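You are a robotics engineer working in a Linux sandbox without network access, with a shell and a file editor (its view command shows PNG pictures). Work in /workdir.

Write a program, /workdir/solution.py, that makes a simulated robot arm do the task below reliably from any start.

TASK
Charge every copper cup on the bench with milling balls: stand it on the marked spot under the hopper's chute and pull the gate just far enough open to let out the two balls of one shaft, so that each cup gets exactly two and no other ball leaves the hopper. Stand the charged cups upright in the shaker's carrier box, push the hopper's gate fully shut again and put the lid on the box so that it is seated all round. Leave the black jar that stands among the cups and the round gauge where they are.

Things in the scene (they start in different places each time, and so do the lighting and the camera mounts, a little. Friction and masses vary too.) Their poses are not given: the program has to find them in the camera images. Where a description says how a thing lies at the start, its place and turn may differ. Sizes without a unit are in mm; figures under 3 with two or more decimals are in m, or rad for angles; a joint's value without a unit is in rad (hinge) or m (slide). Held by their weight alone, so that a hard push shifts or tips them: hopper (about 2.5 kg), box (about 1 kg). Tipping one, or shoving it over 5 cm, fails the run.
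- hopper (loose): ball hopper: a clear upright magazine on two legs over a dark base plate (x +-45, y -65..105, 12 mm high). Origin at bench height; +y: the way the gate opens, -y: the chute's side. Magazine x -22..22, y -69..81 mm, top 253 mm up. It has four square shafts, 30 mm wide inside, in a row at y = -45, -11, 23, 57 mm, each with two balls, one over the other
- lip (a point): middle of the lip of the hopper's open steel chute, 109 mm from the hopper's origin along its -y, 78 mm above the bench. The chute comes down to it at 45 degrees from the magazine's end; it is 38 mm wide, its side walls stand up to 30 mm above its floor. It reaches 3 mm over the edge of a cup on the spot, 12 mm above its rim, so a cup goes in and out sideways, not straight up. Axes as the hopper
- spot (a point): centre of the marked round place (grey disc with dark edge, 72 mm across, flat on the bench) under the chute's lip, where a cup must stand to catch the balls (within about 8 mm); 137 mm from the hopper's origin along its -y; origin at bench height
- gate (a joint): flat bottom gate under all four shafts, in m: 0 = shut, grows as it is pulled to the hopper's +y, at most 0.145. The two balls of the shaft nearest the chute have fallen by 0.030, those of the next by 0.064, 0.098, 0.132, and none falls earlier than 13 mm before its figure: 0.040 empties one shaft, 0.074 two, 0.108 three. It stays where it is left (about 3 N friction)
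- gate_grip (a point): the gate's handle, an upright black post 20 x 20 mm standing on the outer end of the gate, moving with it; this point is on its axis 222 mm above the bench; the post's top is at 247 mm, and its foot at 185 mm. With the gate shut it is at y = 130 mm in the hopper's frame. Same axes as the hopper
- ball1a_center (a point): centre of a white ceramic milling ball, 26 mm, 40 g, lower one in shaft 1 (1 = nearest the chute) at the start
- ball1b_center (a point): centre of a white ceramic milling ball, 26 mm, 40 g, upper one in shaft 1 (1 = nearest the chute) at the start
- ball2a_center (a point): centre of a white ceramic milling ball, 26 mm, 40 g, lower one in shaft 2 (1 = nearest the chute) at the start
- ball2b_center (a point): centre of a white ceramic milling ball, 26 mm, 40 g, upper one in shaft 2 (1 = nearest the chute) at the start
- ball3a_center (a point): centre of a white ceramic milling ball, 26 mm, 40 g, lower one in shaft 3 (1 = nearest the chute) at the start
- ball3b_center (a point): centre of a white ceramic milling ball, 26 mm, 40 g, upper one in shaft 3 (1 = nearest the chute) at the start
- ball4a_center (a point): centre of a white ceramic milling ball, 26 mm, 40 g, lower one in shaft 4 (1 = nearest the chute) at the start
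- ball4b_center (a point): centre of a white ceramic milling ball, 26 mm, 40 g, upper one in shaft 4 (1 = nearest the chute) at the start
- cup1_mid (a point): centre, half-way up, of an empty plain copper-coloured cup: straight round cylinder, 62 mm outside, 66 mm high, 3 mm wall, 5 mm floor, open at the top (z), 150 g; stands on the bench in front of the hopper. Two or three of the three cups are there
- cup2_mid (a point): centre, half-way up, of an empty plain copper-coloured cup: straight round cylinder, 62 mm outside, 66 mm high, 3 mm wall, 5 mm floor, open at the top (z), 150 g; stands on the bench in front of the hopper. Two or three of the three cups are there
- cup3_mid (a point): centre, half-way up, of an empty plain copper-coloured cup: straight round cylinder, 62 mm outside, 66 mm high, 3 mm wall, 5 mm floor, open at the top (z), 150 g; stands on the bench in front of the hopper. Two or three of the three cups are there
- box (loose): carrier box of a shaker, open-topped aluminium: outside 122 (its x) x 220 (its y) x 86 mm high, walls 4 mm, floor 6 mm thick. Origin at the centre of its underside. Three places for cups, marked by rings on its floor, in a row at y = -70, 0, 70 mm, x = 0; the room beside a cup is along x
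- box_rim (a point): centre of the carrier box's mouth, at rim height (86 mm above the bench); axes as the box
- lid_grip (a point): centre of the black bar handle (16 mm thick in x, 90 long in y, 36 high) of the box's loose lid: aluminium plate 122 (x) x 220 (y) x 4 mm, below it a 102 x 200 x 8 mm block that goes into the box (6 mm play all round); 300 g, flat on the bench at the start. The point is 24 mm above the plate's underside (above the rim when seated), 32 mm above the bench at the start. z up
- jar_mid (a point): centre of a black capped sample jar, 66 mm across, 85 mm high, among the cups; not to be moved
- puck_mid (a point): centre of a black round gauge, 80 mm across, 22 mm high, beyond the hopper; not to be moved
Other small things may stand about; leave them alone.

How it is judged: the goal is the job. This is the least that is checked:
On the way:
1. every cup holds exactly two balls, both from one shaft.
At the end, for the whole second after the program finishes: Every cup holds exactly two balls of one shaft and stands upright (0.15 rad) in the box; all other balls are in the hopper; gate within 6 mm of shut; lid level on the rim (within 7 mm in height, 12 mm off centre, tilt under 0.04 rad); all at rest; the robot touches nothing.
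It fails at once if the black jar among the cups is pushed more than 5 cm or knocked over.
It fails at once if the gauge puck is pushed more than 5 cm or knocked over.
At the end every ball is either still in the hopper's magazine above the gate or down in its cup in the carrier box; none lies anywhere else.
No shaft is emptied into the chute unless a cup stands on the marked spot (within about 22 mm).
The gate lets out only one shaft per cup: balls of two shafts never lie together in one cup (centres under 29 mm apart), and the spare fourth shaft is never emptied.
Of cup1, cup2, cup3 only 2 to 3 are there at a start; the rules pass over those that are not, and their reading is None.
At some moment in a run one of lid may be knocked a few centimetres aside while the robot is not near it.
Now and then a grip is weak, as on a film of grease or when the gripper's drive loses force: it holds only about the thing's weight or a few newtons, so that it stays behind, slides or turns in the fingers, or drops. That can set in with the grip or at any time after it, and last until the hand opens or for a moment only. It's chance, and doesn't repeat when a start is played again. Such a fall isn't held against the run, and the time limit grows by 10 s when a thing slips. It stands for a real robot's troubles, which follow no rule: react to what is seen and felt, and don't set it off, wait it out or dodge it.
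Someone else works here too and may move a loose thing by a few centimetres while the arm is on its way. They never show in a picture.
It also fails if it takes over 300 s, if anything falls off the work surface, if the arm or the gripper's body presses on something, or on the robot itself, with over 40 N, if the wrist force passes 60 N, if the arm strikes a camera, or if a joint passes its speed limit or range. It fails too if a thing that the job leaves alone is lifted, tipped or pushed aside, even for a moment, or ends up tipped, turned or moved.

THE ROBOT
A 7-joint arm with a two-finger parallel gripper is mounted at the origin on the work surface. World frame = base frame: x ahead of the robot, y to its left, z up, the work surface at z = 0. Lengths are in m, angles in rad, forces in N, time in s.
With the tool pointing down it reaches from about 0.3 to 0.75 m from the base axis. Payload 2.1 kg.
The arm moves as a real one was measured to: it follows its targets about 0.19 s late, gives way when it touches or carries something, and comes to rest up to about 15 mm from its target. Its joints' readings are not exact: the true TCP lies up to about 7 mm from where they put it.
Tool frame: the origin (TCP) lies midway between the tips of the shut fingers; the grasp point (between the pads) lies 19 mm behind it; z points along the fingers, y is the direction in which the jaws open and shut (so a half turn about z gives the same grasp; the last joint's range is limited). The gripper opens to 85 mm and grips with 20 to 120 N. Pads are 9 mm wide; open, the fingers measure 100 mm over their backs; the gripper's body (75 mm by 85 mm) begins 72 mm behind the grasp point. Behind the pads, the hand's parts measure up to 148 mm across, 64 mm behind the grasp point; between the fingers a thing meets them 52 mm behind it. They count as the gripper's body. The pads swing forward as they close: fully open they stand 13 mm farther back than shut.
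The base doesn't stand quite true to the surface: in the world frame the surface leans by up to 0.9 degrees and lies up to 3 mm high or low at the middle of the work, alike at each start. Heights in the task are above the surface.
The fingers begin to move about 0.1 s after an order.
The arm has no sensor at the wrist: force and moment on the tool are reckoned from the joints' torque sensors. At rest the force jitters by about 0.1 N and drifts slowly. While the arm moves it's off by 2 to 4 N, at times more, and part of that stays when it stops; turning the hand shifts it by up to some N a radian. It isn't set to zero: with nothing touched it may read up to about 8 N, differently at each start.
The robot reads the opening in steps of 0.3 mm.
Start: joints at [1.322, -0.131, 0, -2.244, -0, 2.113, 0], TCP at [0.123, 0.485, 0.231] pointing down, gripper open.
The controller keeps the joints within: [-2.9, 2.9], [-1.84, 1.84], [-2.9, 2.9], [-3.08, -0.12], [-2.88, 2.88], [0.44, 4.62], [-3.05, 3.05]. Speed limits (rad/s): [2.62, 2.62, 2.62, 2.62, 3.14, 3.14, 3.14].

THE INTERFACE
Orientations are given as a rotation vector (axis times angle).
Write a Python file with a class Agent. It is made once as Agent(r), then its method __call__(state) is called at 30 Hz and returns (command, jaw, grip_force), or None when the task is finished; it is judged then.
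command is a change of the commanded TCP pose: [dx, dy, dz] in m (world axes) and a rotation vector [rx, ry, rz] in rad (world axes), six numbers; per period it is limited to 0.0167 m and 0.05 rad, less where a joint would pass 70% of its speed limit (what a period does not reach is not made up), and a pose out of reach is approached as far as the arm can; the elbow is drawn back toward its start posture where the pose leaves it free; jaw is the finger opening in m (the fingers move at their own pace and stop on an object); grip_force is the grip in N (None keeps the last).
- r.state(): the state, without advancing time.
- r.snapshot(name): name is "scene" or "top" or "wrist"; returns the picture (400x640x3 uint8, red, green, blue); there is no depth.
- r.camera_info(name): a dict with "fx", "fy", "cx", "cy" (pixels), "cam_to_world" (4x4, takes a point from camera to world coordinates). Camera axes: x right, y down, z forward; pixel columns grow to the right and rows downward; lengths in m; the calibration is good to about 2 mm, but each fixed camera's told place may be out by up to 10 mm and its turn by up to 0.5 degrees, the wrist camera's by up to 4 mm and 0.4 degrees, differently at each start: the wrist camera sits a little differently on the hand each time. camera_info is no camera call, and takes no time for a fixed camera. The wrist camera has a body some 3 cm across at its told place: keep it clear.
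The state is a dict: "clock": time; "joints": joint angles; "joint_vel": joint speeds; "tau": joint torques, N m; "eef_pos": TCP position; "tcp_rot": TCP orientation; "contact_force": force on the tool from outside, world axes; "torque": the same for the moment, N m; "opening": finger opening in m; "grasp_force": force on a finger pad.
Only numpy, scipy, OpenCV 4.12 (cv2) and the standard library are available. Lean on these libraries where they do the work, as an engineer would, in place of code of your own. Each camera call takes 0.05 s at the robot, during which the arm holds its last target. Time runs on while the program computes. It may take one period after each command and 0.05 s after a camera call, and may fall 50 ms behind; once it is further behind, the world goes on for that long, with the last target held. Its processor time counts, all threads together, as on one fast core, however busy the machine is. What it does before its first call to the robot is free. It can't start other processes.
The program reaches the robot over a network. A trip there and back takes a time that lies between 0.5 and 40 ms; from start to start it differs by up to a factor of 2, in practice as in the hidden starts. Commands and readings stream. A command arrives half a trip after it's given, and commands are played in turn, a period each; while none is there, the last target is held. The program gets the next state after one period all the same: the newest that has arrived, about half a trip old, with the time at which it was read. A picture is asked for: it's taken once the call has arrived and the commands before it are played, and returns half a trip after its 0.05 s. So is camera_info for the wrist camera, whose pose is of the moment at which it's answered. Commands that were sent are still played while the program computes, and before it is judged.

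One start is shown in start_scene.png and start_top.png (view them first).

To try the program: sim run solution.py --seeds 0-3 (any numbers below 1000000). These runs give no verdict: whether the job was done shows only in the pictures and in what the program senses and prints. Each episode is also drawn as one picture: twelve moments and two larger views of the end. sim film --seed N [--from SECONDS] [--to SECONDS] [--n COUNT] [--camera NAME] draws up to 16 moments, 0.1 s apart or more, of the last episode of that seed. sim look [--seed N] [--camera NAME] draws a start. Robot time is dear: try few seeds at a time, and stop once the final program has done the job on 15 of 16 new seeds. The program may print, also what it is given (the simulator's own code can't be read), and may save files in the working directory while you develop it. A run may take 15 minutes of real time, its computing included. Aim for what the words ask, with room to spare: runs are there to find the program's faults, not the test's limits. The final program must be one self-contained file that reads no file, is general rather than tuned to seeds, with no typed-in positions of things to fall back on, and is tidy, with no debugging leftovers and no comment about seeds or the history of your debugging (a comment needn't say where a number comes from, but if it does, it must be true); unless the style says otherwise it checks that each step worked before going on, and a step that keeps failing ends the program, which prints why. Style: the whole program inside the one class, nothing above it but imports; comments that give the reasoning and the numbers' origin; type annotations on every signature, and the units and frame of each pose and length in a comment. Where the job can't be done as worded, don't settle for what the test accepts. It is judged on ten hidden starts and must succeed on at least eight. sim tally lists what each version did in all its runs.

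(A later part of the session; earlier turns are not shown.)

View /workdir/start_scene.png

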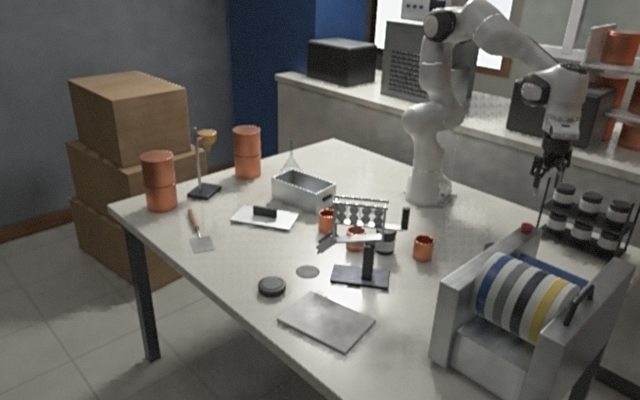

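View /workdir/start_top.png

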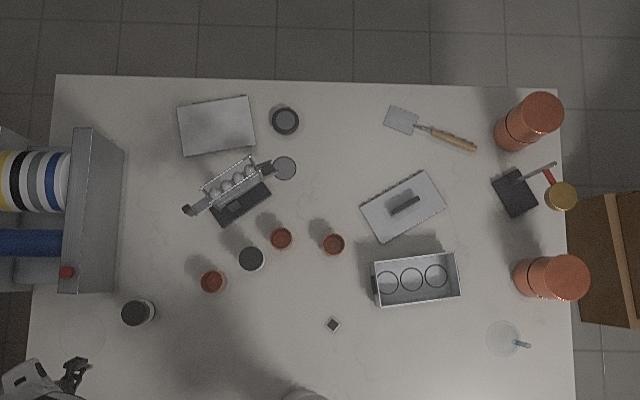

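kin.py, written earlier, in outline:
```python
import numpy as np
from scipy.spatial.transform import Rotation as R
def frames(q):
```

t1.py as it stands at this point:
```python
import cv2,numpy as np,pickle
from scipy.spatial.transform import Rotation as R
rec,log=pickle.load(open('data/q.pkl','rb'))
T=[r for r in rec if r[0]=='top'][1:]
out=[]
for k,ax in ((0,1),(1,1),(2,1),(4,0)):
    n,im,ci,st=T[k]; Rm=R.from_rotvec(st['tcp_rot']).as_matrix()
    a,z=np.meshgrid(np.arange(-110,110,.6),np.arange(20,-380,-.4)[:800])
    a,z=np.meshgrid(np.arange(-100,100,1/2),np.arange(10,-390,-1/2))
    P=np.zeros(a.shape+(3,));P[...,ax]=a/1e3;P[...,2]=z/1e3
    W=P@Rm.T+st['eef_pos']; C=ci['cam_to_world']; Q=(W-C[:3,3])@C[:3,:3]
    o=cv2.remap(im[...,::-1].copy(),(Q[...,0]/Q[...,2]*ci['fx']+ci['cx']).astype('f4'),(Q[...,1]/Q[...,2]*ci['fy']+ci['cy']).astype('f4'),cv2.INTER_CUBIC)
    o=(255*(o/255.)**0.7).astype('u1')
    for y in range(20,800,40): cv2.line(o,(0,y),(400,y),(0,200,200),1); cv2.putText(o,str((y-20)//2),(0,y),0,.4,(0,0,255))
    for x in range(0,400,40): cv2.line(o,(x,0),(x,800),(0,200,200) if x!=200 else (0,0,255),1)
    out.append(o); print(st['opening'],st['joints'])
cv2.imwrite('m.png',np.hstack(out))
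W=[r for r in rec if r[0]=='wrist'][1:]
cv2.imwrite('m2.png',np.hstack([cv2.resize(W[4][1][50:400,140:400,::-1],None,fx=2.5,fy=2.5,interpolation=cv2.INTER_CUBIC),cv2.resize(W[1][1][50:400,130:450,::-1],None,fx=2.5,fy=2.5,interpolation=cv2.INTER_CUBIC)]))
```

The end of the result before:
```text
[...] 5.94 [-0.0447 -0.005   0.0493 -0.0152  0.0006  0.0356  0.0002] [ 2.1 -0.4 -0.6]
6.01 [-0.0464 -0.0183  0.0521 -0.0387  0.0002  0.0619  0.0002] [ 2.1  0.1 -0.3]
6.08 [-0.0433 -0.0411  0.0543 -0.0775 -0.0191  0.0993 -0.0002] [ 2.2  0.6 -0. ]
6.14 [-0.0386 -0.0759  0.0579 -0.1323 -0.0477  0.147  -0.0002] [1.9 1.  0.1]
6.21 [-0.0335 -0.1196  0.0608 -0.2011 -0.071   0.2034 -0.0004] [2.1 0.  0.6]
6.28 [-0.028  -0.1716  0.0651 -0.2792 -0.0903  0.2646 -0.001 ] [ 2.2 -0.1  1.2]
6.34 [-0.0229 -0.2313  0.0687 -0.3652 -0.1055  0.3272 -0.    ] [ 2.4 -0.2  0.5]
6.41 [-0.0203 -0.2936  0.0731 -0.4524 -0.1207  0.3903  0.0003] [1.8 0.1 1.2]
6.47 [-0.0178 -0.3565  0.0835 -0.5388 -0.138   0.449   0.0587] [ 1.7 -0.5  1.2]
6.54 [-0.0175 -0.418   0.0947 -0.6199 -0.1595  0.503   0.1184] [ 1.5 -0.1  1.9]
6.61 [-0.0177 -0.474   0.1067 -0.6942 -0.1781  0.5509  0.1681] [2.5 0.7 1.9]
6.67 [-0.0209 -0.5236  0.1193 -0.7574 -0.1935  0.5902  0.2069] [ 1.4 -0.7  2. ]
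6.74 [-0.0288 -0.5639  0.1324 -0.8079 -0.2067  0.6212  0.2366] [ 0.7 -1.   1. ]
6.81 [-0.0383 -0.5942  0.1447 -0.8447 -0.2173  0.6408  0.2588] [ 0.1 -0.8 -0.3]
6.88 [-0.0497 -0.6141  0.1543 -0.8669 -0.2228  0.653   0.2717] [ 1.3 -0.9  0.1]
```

```bash
cd /workdir; cat > t3.py <<'E'
import numpy as np,pickle,cv2
from kin import *
from scipy.optimize import least_squares
np.set_printoptions(precision=4,suppress=True,linewidth=170)
def plot(series,t,h=170,w=1500,lim=None,names=None):
    out=[]
    for k,ss in enumerate(series):
        im=np.full((h,w,3),255,'u1'); m=lim or max(np.abs(s).max() for s in ss)
        cv2.line(im,(0,h//2),(w,h//2),(180,180,180))
        for x in range(int(t[0])+1,int(t[-1])+1): X=int((x-t[0])/(t[-1]-t[0])*w); cv2.line(im,(X,0),(X,h),(230,230,230)); cv2.putText(im,str(x),(X,h-3),0,.3,(0,0,0))
        for s,c in zip(ss,[(0,0,255),(0,160,0),(255,0,0),(0,0,0)]):
            cv2.polylines(im,[np.c_[(t-t[0])/(t[-1]-t[0])*w,np.clip(h/2-s/m*h/2,0,h-1)].astype('i4')],False,c)
        cv2.putText(im,'%s +-%.3g'%(names[k] if names else k,m),(3,12),0,.45,(0,0,0)); im[-1]=0; out.append(im)
    return np.vstack(out)
def ik2(p,Rm,q):
    q=q.copy()
    for i in range(4):
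        F=frames(q); T=F[-1]; t=T[:3,3]+T[:3,2]*.298
        e=np.r_[p-t,R.from_matrix(Rm@T[:3,:3].T).as_rotvec()]
        J=np.array([np.r_[np.cross(f[:3,2],t-f[:3,3]),f[:3,2]] for f in F]).T
        q+=np.linalg.pinv(J)@e
    return q
if __name__=='__main__':
  rec,log=pickle.load(open(f'data/q.pkl','rb')); log=log[:830]
  t=np.array([l[0]['clock'] for l in log]); q=np.array([l[0]['joints'] for l in log]); v=np.array([l[0]['joint_vel'] for l in log])
  cp=np.array([l[1]+l[3][:3] for l in log]); cR=[R.from_rotvec(l[3][3:])*R.from_rotvec(l[2]) for l in log]
  n=len(log)-7
  qd=np.array([ik2(cp[i],cR[i].as_matrix(),q[i+7]) for i in range(n)])
  e=qd[:-2]-q[2:n]
  cv2.imwrite('m.png',plot([[e[:,j]-0.16*v[2:n,j],v[2:n,j]*0.1] for j in range(7)],t[2:n],lim=0.05))
E
python3 t3.py
```

View /workdir/m.png

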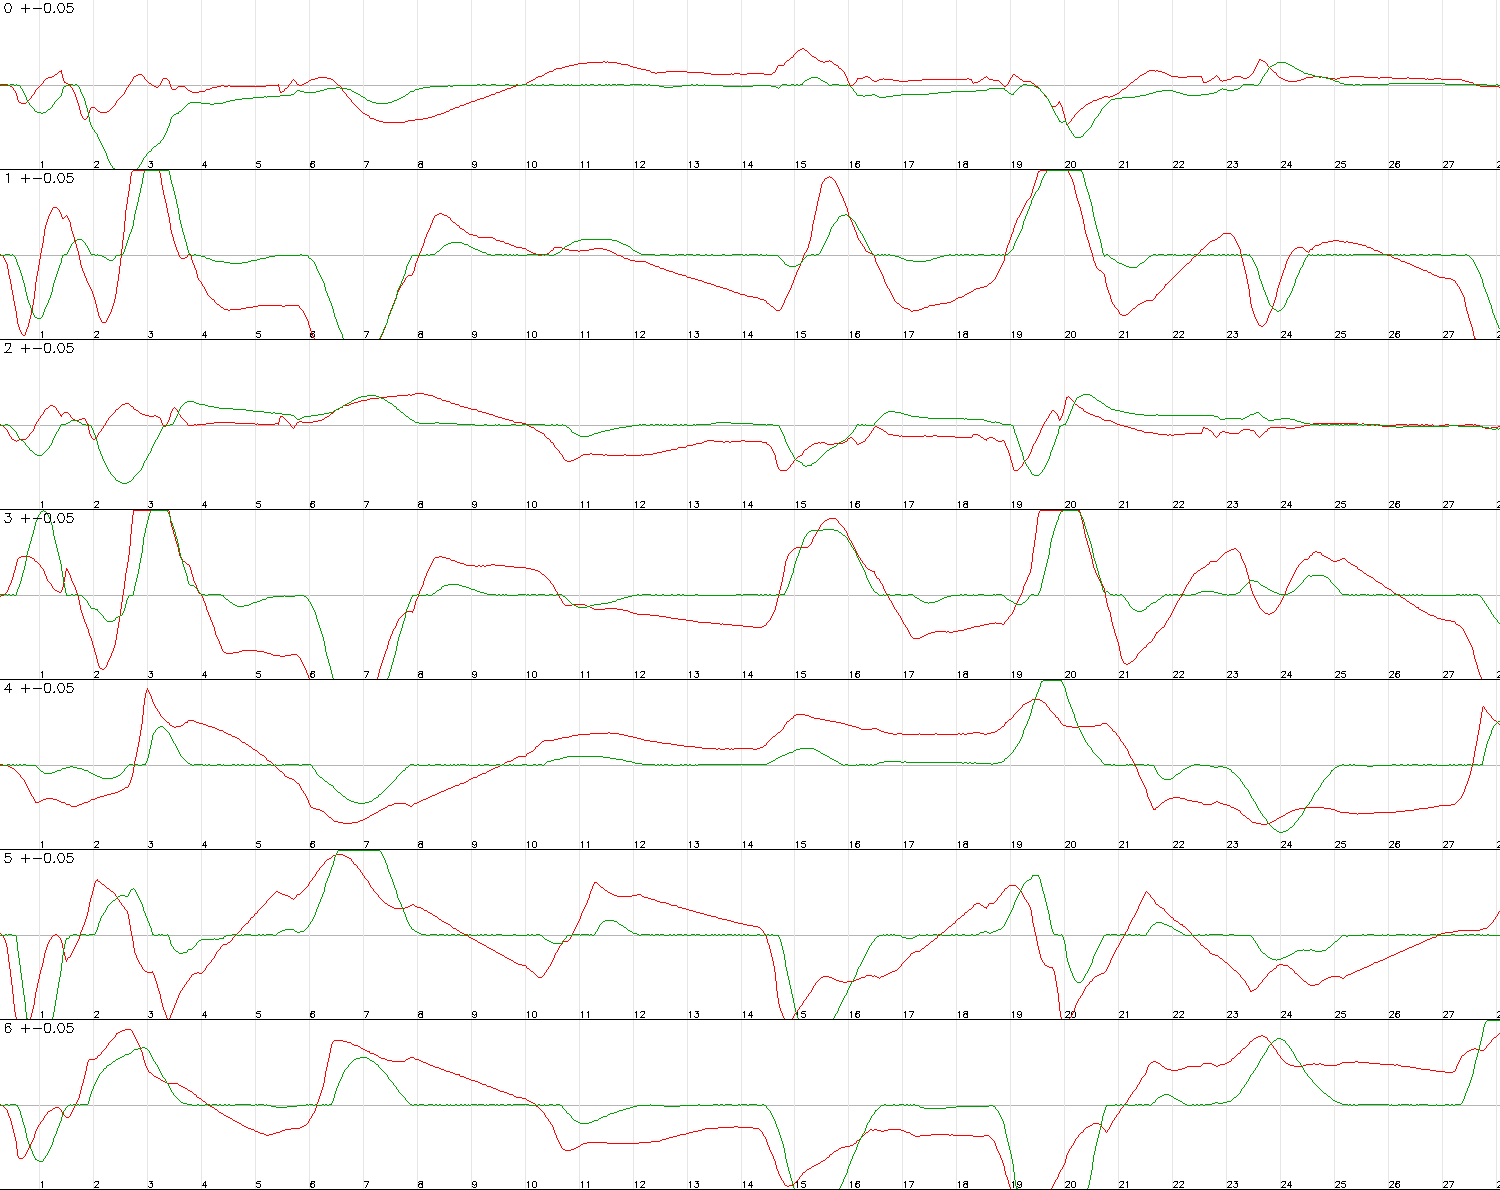

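```bash
cd /workdir; cat > t4.py <<'E'
from t3 import *
from scipy.signal import savgol_filter
def jac(q,L=.298):
    F=frames(q); T=F[-1]; t=T[:3,3]+T[:3,2]*L
    return np.array([np.r_[np.cross(f[:3,2],t-f[:3,3]),f[:3,2]] for f in F]).T
def mass(q):
    F=frames(q); M=np.eye(7)*0.1
    for i,(m,c) in enumerate([(2.9,[0,0,-.05]),(2.9,[0,-.07,.03]),(2.2,[.04,.02,-.03]),(2.2,[-.04,.04,.02]),(2.3,[0,.06,-.1]),(1.8,[.05,0,0]),(1.7,[0,0,.13])]):
        p=F[i][:3,:3]@c+F[i][:3,3]; J=np.zeros((3,7)); W=np.zeros((3,7))
        for k in range(i+1): J[:,k]=np.cross(F[k][:3,2],p-F[k][:3,3]); W[:,k]=F[k][:3,2]
        M+=m*J.T@J+0.01*W.T@W
    return M
Kq=np.diag([40,30,50,25,35,25,10.]);Dq=np.diag([4,6,5,5,3,2,1.]);Kx=np.diag([400,400,400,15,15,15.]);Dx=np.diag([37,37,37,2,2,2.])
if __name__=='__main__':
  rec,log=pickle.load(open(f'data/q.pkl','rb')); log=log[:830]
  t=np.array([l[0]['clock'] for l in log]); q=np.array([l[0]['joints'] for l in log]); v=np.array([l[0]['joint_vel'] for l in log])
  cp=np.array([l[1]+l[3][:3] for l in log]); cR=[R.from_rotvec(l[3][3:])*R.from_rotvec(l[2]) for l in log]
  n=len(log)-7;a=savgol_filter(v,7,2,deriv=1,delta=1/30,axis=0)
  qd=np.array([ik2(cp[i],cR[i].as_matrix(),q[i+7]) for i in range(n)])
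  f=[]
  for i in range(2,n):
    J=jac(q[i],.107); f.append((Kq+J.T@Kx@J)@(qd[i-2]-q[i])-(Dq+J.T@Dx@J)@v[i]-mass(q[i])@a[i])
  f=np.array(f)
  cv2.imwrite('m.png',plot([[f[:,j],v[2:n,j]*10] for j in range(7)],t[2:n],lim=3))
E
python3 t4.py
```

View /workdir/m.png

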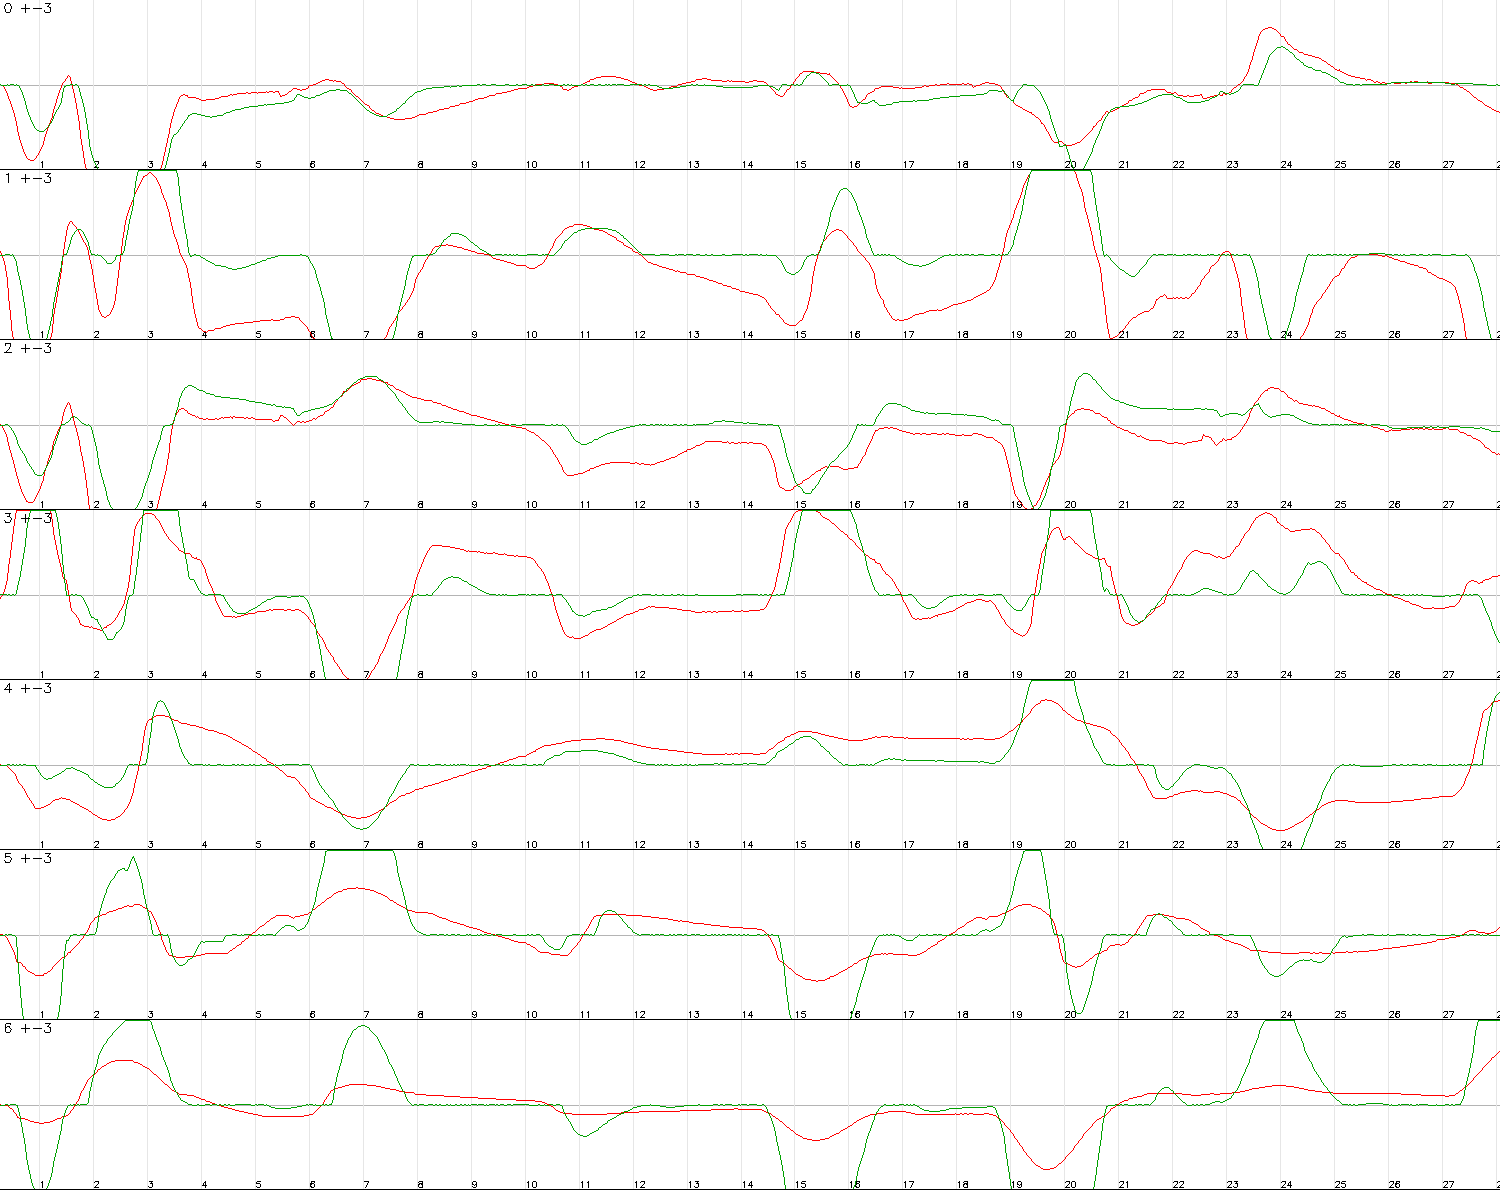

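```bash
cd /workdir; cat > t5.py <<'E'
from t4 import *
for name in ('q','p0'):
  rec,log=pickle.load(open(f'data/{name}.pkl','rb')); log=log[:1100]
  t=np.array([l[0]['clock'] for l in log]); q=np.array([l[0]['joints'] for l in log]); v=np.array([l[0]['joint_vel'] for l in log])
  if name=='q': cp=np.array([l[1]+l[3][:3] for l in log]); cR=[R.from_rotvec(l[3][3:])*R.from_rotvec(l[2]) for l in log]
  else: cp=np.array([l[1] for l in log[1:]+log[-1:]]); cR=[R.from_rotvec(l[2]) for l in log[1:]+log[-1:]]
  n=len(log)-7;a=savgol_filter(v,5,2,deriv=1,delta=1/30,axis=0)
  qd=np.array([ik2(cp[i],cR[i].as_matrix(),q[i+7]) for i in range(n)])
  for L in (.107,.298):
   for kx in (400,750):
    for d in (1,2,3):
     X=[];Y=[]
     for i in range(4,n):
      if t[i]-t[i-4]>0.14 or (np.abs(v[i])>0.01).sum()<4: continue
      J=jac(q[i],L); e=qd[i-d]-q[i]; Kx=np.diag([kx]*3+[15]*3)
      y=(Kq+J.T@Kx@J)@e
      x=np.c_[np.diag(v[i]),np.diag(np.sign(v[i])),np.eye(7),J[:3].T@J[:3]@v[i],J[3:].T@J[3:]@v[i],mass(q[i])@a[i]]
      m=np.abs(v[i])>0.02; X.append(x[m]);Y.append(y[m])
     X=np.vstack(X);Y=np.concatenate(Y);c=np.linalg.lstsq(X,Y,rcond=None)[0]
     print(name,L,kx,d,'%.3f'%(np.std(Y-X@c)/np.std(Y)),c[:7].round(1),c[7:14].round(2),c[14:21].round(1),c[21:].round(2))
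E
python3 t5.py
```

```text
q 0.107 400 1 0.077 [11.1  9.8 11.1  7.6  7.2  4.7  2.2] [0.1  1.13 0.19 0.96 0.97 0.61 0.37] [-0.  -1.1 -0.3  0.5 -0.   0.1  0.1] [67.75  3.16  2.14]
q 0.107 400 2 0.073 [9.5 9.1 9.8 7.  6.2 3.9 1.9] [0.11 1.1  0.14 0.94 0.97 0.61 0.37] [ 0.  -1.1 -0.3  0.5 -0.   0.   0.1] [55.99  2.66  1.67]
q 0.107 400 3 0.079 [8.  8.3 8.4 6.3 5.  3.1 1.6] [0.12 1.08 0.11 0.93 0.97 0.61 0.37] [ 0.  -1.1 -0.3  0.4 -0.   0.   0.1] [43.94  2.16  1.26]
q 0.107 750 1 0.072 [10.5 10.2  9.8  8.   7.2  4.6  2.4] [0.32 1.81 0.3  1.52 1.   0.53 0.38] [-0.  -1.7 -0.4  0.9 -0.   0.2  0.1] [134.64   2.94   3.53]
q 0.107 750 2 0.069 [8.7 9.5 8.6 7.5 6.1 3.9 2.1] [0.34 1.75 0.24 1.47 0.99 0.51 0.38] [ 0.  -1.7 -0.4  0.9 -0.   0.1  0.1] [112.82   2.42   2.78]
q 0.107 750 3 0.075 [7.  8.8 7.2 6.9 5.  3.1 1.8] [0.35 1.7  0.19 1.43 0.99 0.49 0.38] [ 0.  -1.7 -0.4  0.9 -0.   0.1  0.1] [90.39  1.89  2.12]
q 0.298 400 1 0.153 [ 8.7  7.1 10.2  8.3  7.4  4.4  1.8] [0.06 0.88 0.01 1.   1.3  0.91 0.37] [-0.1 -1.1 -0.1  0.5 -0.   0.1  0. ] [72.6   3.7   2.07]
q 0.298 400 2 0.165 [7.5 6.3 9.1 7.8 6.2 3.6 1.5] [ 0.03  0.86 -0.02  1.    1.28  0.87  0.36] [-0.1 -1.1 -0.1  0.5 -0.   0.1  0. ] [60.63  3.18  1.65]
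q 0.298 400 3 0.188 [6.2 5.5 7.8 7.1 5.1 2.8 1.2] [ 0.01  0.85 -0.04  1.    1.27  0.84  0.36] [-0.1 -1.1 -0.1  0.5 -0.   0.1  0. ] [48.39  2.66  1.29]
q 0.298 750 1 0.176 [6.7 5.6 9.1 9.3 7.6 4.  1.7] [ 0.22  1.36 -0.05  1.59  1.58  1.1   0.37] [-0.2 -1.7 -0.1  1.   0.   0.3 -0. ] [142.43   3.85   3.4 ]
q 0.298 750 2 0.191 [5.5 4.9 8.  9.  6.4 3.2 1.4] [ 0.17  1.32 -0.08  1.58  1.54  1.02  0.36] [-0.2 -1.7 -0.   0.9  0.   0.2 -0. ] [120.18   3.29   2.74]
q 0.298 750 3 0.218 [4.3 4.2 6.8 8.5 5.3 2.5 1.1] [ 0.12  1.3  -0.1   1.56  1.51  0.94  0.36] [-0.1 -1.7 -0.   0.9  0.   0.2  0. ] [97.35  2.72  2.16]
p0 0.107 400 1 0.052 [10.2  7.2  9.3  7.   5.8  4.4  2.5] [0.11 1.21 0.27 0.99 1.08 0.6  0.34] [-0.  -0.9 -0.3  0.5  0.  -0.1  0.1] [71.8   2.87  2.18]
p0 0.107 400 2 0.054 [9.  7.1 8.  6.3 4.3 3.6 2.2] [0.08 1.16 0.25 0.99 1.09 0.6  0.34] [-0.  -1.  -0.3  0.4  0.  -0.1  0.1] [59.31  2.36  1.66]
p0 0.107 400 3 0.062 [7.8 6.9 6.7 5.6 2.8 2.9 1.9] [0.06 1.11 0.22 1.   1.1  0.6  0.34] [-0.  -1.  -0.3  0.4  0.  -0.1  0.1] [46.65  1.84  1.23]
p0 0.107 750 1 0.047 [9.4 6.4 6.9 7.2 5.  3.6 2.9] [0.43 1.88 0.63 1.41 1.09 0.84 0.3 ] [-0.1 -1.6 -0.4  0.9  0.1 -0.   0.1] [140.88   2.5    3.63]
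p0 0.107 750 2 0.049 [8.2 6.7 5.5 6.7 3.  2.9 2.6] [0.38 1.79 0.6  1.41 1.11 0.83 0.3 ] [-0.1 -1.6 -0.4  0.8  0.  -0.   0.1] [117.7    1.96   2.78]
p0 0.107 750 3 0.057 [6.9 6.8 4.  6.  1.1 2.1 2.3] [0.35 1.72 0.57 1.41 1.13 0.82 0.29] [-0.1 -1.7 -0.4  0.8  0.  -0.   0.1] [94.15  1.42  2.06]
p0 0.298 400 1 0.076 [9.8 6.2 5.9 5.1 7.3 3.2 2.1] [0.24 0.69 0.78 1.71 1.42 1.32 0.39] [ 0.3 -0.8  0.1  0.2  0.  -0.1  0. ] [77.08  3.26  1.98]
p0 0.298 400 2 0.080 [8.6 5.9 4.7 4.4 4.4 2.5 1.8] [0.22 0.65 0.76 1.74 1.47 1.29 0.39] [ 0.3 -0.8  0.1  0.1  0.  -0.1  0. ] [64.38  2.76  1.49]
p0 0.298 400 3 0.091 [7.4 5.5 3.4 3.7 1.8 1.9 1.4] [0.2  0.62 0.73 1.76 1.5  1.27 0.39] [ 0.3 -0.8  0.1  0.1  0.  -0.2  0. ] [51.53  2.25  1.08]
p0 0.298 750 1 0.081 [8.6 4.8 0.6 3.6 4.9 1.3 2.1] [0.67 0.91 1.61 2.74 1.69 2.16 0.39] [ 0.5 -1.3  0.3  0.3  0.1 -0.1  0. ] [150.94   3.24   3.26]
p0 0.298 750 2 0.086 [ 7.4  4.8 -0.7  3.1  0.3  0.8  1.8] [0.64 0.86 1.58 2.77 1.78 2.1  0.39] [ 0.5 -1.3  0.3  0.3  0.1 -0.2  0. ] [127.35   2.73   2.45]
p0 0.298 750 3 0.099 [ 6.   4.6 -2.1  2.5 -3.8  0.2  1.5] [0.62 0.82 1.54 2.79 1.85 2.05 0.39] [ 0.5 -1.3  0.3  0.2  0.1 -0.2  0. ] [103.39   2.22   1.77]
```

```bash
cd /workdir; cat > t6.py <<'E'
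from t4 import *
import sys
from multiprocessing import Pool
Kx=np.diag([750]*3+[15.]*3); Dx=np.diag([113]*3+[2.4]*3); Dq=np.diag([8.7,9,8,7.5,6,3.9,2.1]); FR=np.array([.35,1.75,.4,1.45,1,.55,.37]); B=np.array([0,-1.7,-.4,.9,0,.1,.1])
Dn=lambda a,t=0:(R.from_euler('z',a)*R.from_euler('y',t)*R.from_euler('x',np.pi))
def pose(q):
    T=frames(q)[-1]; return T[:3,3]+T[:3,2]*.298,R.from_matrix(T[:3,:3])
def sim(kp,ki,kd,ff,eps,delay,fs=1,lag=3,al=.25,lead=0.1,show=False):
    q=ik2(np.array([.45,.1,.3]),Dn(0).as_matrix(),np.array([.2,-.3,0,-2.2,0,1.9,.2])); v=np.zeros(7); qd=q.copy(); queue=[q.copy()]*delay
    p,Rr=pose(q); I=np.zeros(6); hist=[(p,Rr)]*10; fp,fR=p,Rr; res=[]; tr=[]
    for tp,tR,T in (([.5,.2,.13],Dn(-1,.26),1.8),([.503,.198,.03],Dn(-1,.26),1.3),([.503,.198,.13],Dn(-1,.26),1.),([.6,-.05,.03],Dn(-1.6,.26),2),([.6,-.02,.03],Dn(-1.6,.26),.8),([.597,-.019,.03],Dn(-1.6,.26),.4),([.4,-.3,.15],Dn(-1.6,.26),2),([.4,-.3,.04],Dn(-1.6,.26),1.4)):
        p0,R0=p,Rr; rv=(tR*R0.inv()).as_rotvec(); n=int(T*30); E=[]
        for i in range(n+36):
            u=min(1,(i+1)/n); u=u**3*(10-15*u+6*u*u); p=p0+(tp-p0)*u; Rr=R.from_rotvec(rv*u)*R0
            hist.append((p,Rr)); hp,hR=hist[-lag]
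            w=np.r_[al*(hp-fp),al*(hR*fR.inv()).as_rotvec()]; fp=fp+w[:3]; fR=R.from_rotvec(w[3:])*fR
            mp,mR=pose(q); e=np.r_[fp-mp,(fR*mR.inv()).as_rotvec()]
            J=jac(q); Jf=jac(q,.107); K=Kq+Jf.T@Kx@Jf; Ji=np.linalg.pinv(J)
            vr=np.r_[p-hist[-2][0],(Rr*hist[-2][1].inv()).as_rotvec()]*30
            ed=w*30-J@v
            s=np.clip(Ji@(e+lead*vr)/eps,-1,1)
            I=np.clip(I+ki/30*e,[-.02]*3+[-.08]*3,[.02]*3+[.08]*3)
            off=kp*e+I+kd*ed+J@np.linalg.solve(K,ff*FR*s)
            qd=ik2(p+off[:3],(R.from_rotvec(off[3:])*Rr).as_matrix(),qd); queue.append(qd); qq=queue.pop(0)
            M=2.8*mass(q); D=Dq+Jf.T@Dx@Jf; h=1/120; A=M+h*D
            for k in range(4):
                b=M@v+h*(K@(qq-q)-B)
                for it in range(6):
                    for j in range(7):
                        r=b[j]-A[j]@v+A[j,j]*v[j]; v[j]=np.sign(r)*max(0,abs(r)-h*FR[j]*fs)/A[j,j]
                q=q+h*v
            d=np.array(tp)-p0; d/=np.linalg.norm(d); x=mp-tp
            E.append((np.linalg.norm(x-d*(x@d)),np.linalg.norm(x),np.linalg.norm((mR*tR.inv()).as_rotvec()),x@d)); tr.append(e)
        E=np.array(E)*1e3; res.append([E[:,0].max(),E[n+12,1],E[n+21,1],E[n+35,1],E[n+21,2],E[:,3].max()])
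    return np.array(res),np.array(tr)
def job(a):
    return a,[np.sqrt((sim(*a[:5],d,fs,lag=a[5],al=a[6],lead=a[7])[0]**2).mean(0)).round(1) for d,fs in ((2,1),(3,.8))]
if __name__=='__main__':
    L=[(0,2,0,0,1,3,.25,0),(1,3,.1,0,1,3,.25,0),(2,5,.25,0,1,3,.25,0),(1,3,.15,.7,.003,3,.25,.1),(1,2,.15,.7,.003,4,.25,.1),(.5,2,.1,.7,.002,4,.25,.1),(1,3,.2,.8,.002,4,.25,.05),(1.5,3,.25,.7,.003,4,.25,.1),(0,1.5,0,.7,.003,4,.25,.1),(1,3,.25,.7,.001,4,.25,.1),(1,4,.25,.6,.002,4,.25,.1),(2,4,.35,.6,.002,4,.25,.1)]
    for a,r in Pool(4).map(job,L): print(a,*r)
E
time OMP_NUM_THREADS=1 python3 t6.py
```

```text
multiprocessing.pool.RemoteTraceback: 
"""
Traceback (most recent call last):
  File "/workdir/t6.py", line 37, in job
    return a,[np.sqrt((sim(*a[:5],d,fs,lag=a[5],al=a[6],lead=a[7])[0]**2).mean(0)).round(1) for d,fs in ((2,1),(3,.8))]
                       ~~~^^^^^^^^^^^^^^^^^^^^^^^^^^^^^^^^^^^^^^^^
  File "/workdir/t6.py", line 24, in sim
    qd=ik2(p+off[:3],(R.from_rotvec(off[3:])*Rr).as_matrix(),qd); queue.append(qd); qq=queue.pop(0)
                      ~~~~~~~~~~~~~~~~~~~~~~^~~
  File "scipy/spatial/transform/_rotation.pyx", line 2692, in scipy.spatial.transform._rotation.Rotation.__mul__
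  File "scipy/spatial/transform/_rotation.pyx", line 870, in scipy.spatial.transform._rotation.Rotation.__init__
ValueError: Found zero norm quaternions in `quat`.
"""

The above exception was the direct cause of the following exception:

Traceback (most recent call last):
  File "/workdir/t6.py", line 40, in <module>
    for a,r in Pool(4).map(job,L): print(a,*r)
               ~~~~~~~~~~~^^^^^^^
ValueError: Found zero norm quaternions in `quat`.

real	0m17.888s
user	1m3.762s
sys	0m0.240s
```

```bash
cd /workdir; python3 - <<'E'
s=open('t6.py').read()
s=s.replace("def job(a):\n    return a,","def job(a):\n  try: return a,").replace("for d,fs in ((2,1),(3,.8))]\n","for d,fs in ((2,1),(3,.8))]\n  except Exception: return a,['div']\n")
s=s.replace("(2,5,.25,0,1,3,.25,0),","").replace("(2,4,.35,.6,.002,4,.25,.1)","(1,3,0.05,.7,.003,4,.25,.1),(.5,2,0,.7,.003,4,.25,.1)")
open('t6.py','w').write(s)
E
OMP_NUM_THREADS=1 python3 t6.py 2>/dev/null
```

```text
(0, 2, 0, 0, 1, 3, 0.25, 0) [ 8.8 11.7  8.3  3.3 17.4 14.4] [ 8.6 15.1  8.4  3.8 19.6 19.2]
(1, 3, 0.1, 0, 1, 3, 0.25, 0) [4.  3.8 3.1 2.4 8.3 4.9] [4.  4.7 3.7 1.6 8.3 7. ]
(1, 3, 0.15, 0.7, 0.003, 3, 0.25, 0.1) [2.8 2.2 1.3 0.9 5.6 3.1] [2.3 3.1 1.8 1.3 5.9 5.5]
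(1, 2, 0.15, 0.7, 0.003, 4, 0.25, 0.1) [2.7 1.4 1.  0.7 3.  1.2] [2.5 2.4 1.7 1.2 5.5 3.3]
(0.5, 2, 0.1, 0.7, 0.002, 4, 0.25, 0.1) [3.4 2.6 1.7 0.9 4.8 3.2] [3.1 3.9 2.  1.3 7.8 6. ]
(1, 3, 0.2, 0.8, 0.002, 4, 0.25, 0.05) [2.6 1.3 0.9 0.8 3.1 1.5] [2.8 2.1 1.4 1.  4.8 3. ]
(1.5, 3, 0.25, 0.7, 0.003, 4, 0.25, 0.1) [2.1 0.8 0.6 0.4 2.4 0.8] [1260.9  691.6  792.7  759.3 2116.9  822.6]
(0, 1.5, 0, 0.7, 0.003, 4, 0.25, 0.1) [5.1 5.5 2.5 1.8 7.6 7.1] [ 5.1  8.7  3.8  2.4 12.7 12.3]
(1, 3, 0.25, 0.7, 0.001, 4, 0.25, 0.1) [2.4 1.4 0.9 0.7 4.  1.6] [2.4 2.8 1.3 0.7 5.5 3.7]
(1, 4, 0.25, 0.6, 0.002, 4, 0.25, 0.1) [2.3 1.4 0.9 0.7 3.4 1.6] [408.   79.6 453.  219.7 772.5 199.3]
(1, 3, 0.05, 0.7, 0.003, 4, 0.25, 0.1) [2.7 1.  0.8 0.8 3.  2.3] [2.8 1.5 1.4 0.8 5.8 4.9]
(0.5, 2, 0, 0.7, 0.003, 4, 0.25, 0.1) [3.7 1.7 1.2 1.  4.7 4.4] [3.5 2.6 2.2 1.4 7.5 8.4]
```

```bash
cd /workdir; mkdir -p L; for s in $(seq 0 35); do cp pics/look_$((s+1)).png L/top$s.png; done; get(){ p=$(sim look --seed $1 --camera $2 | awk '{print $2}'); mv $p L/$2$1.png; }; for s in $(seq 0 29); do get $s wrist; done; for s in $(seq 36 99); do get $s top; done; python3 -c "
import cv2,numpy as np
I=[cv2.imread(f'L/wrist{i}.png') for i in range(4)]
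cv2.imwrite('m.png',np.vstack([cv2.resize((255*(im[240:400,120:600]/255)**.7).astype('u1'),None,fx=3,fy=3,interpolation=cv2.INTER_CUBIC) for im in I[:3]]))"
```

View /workdir/m.png

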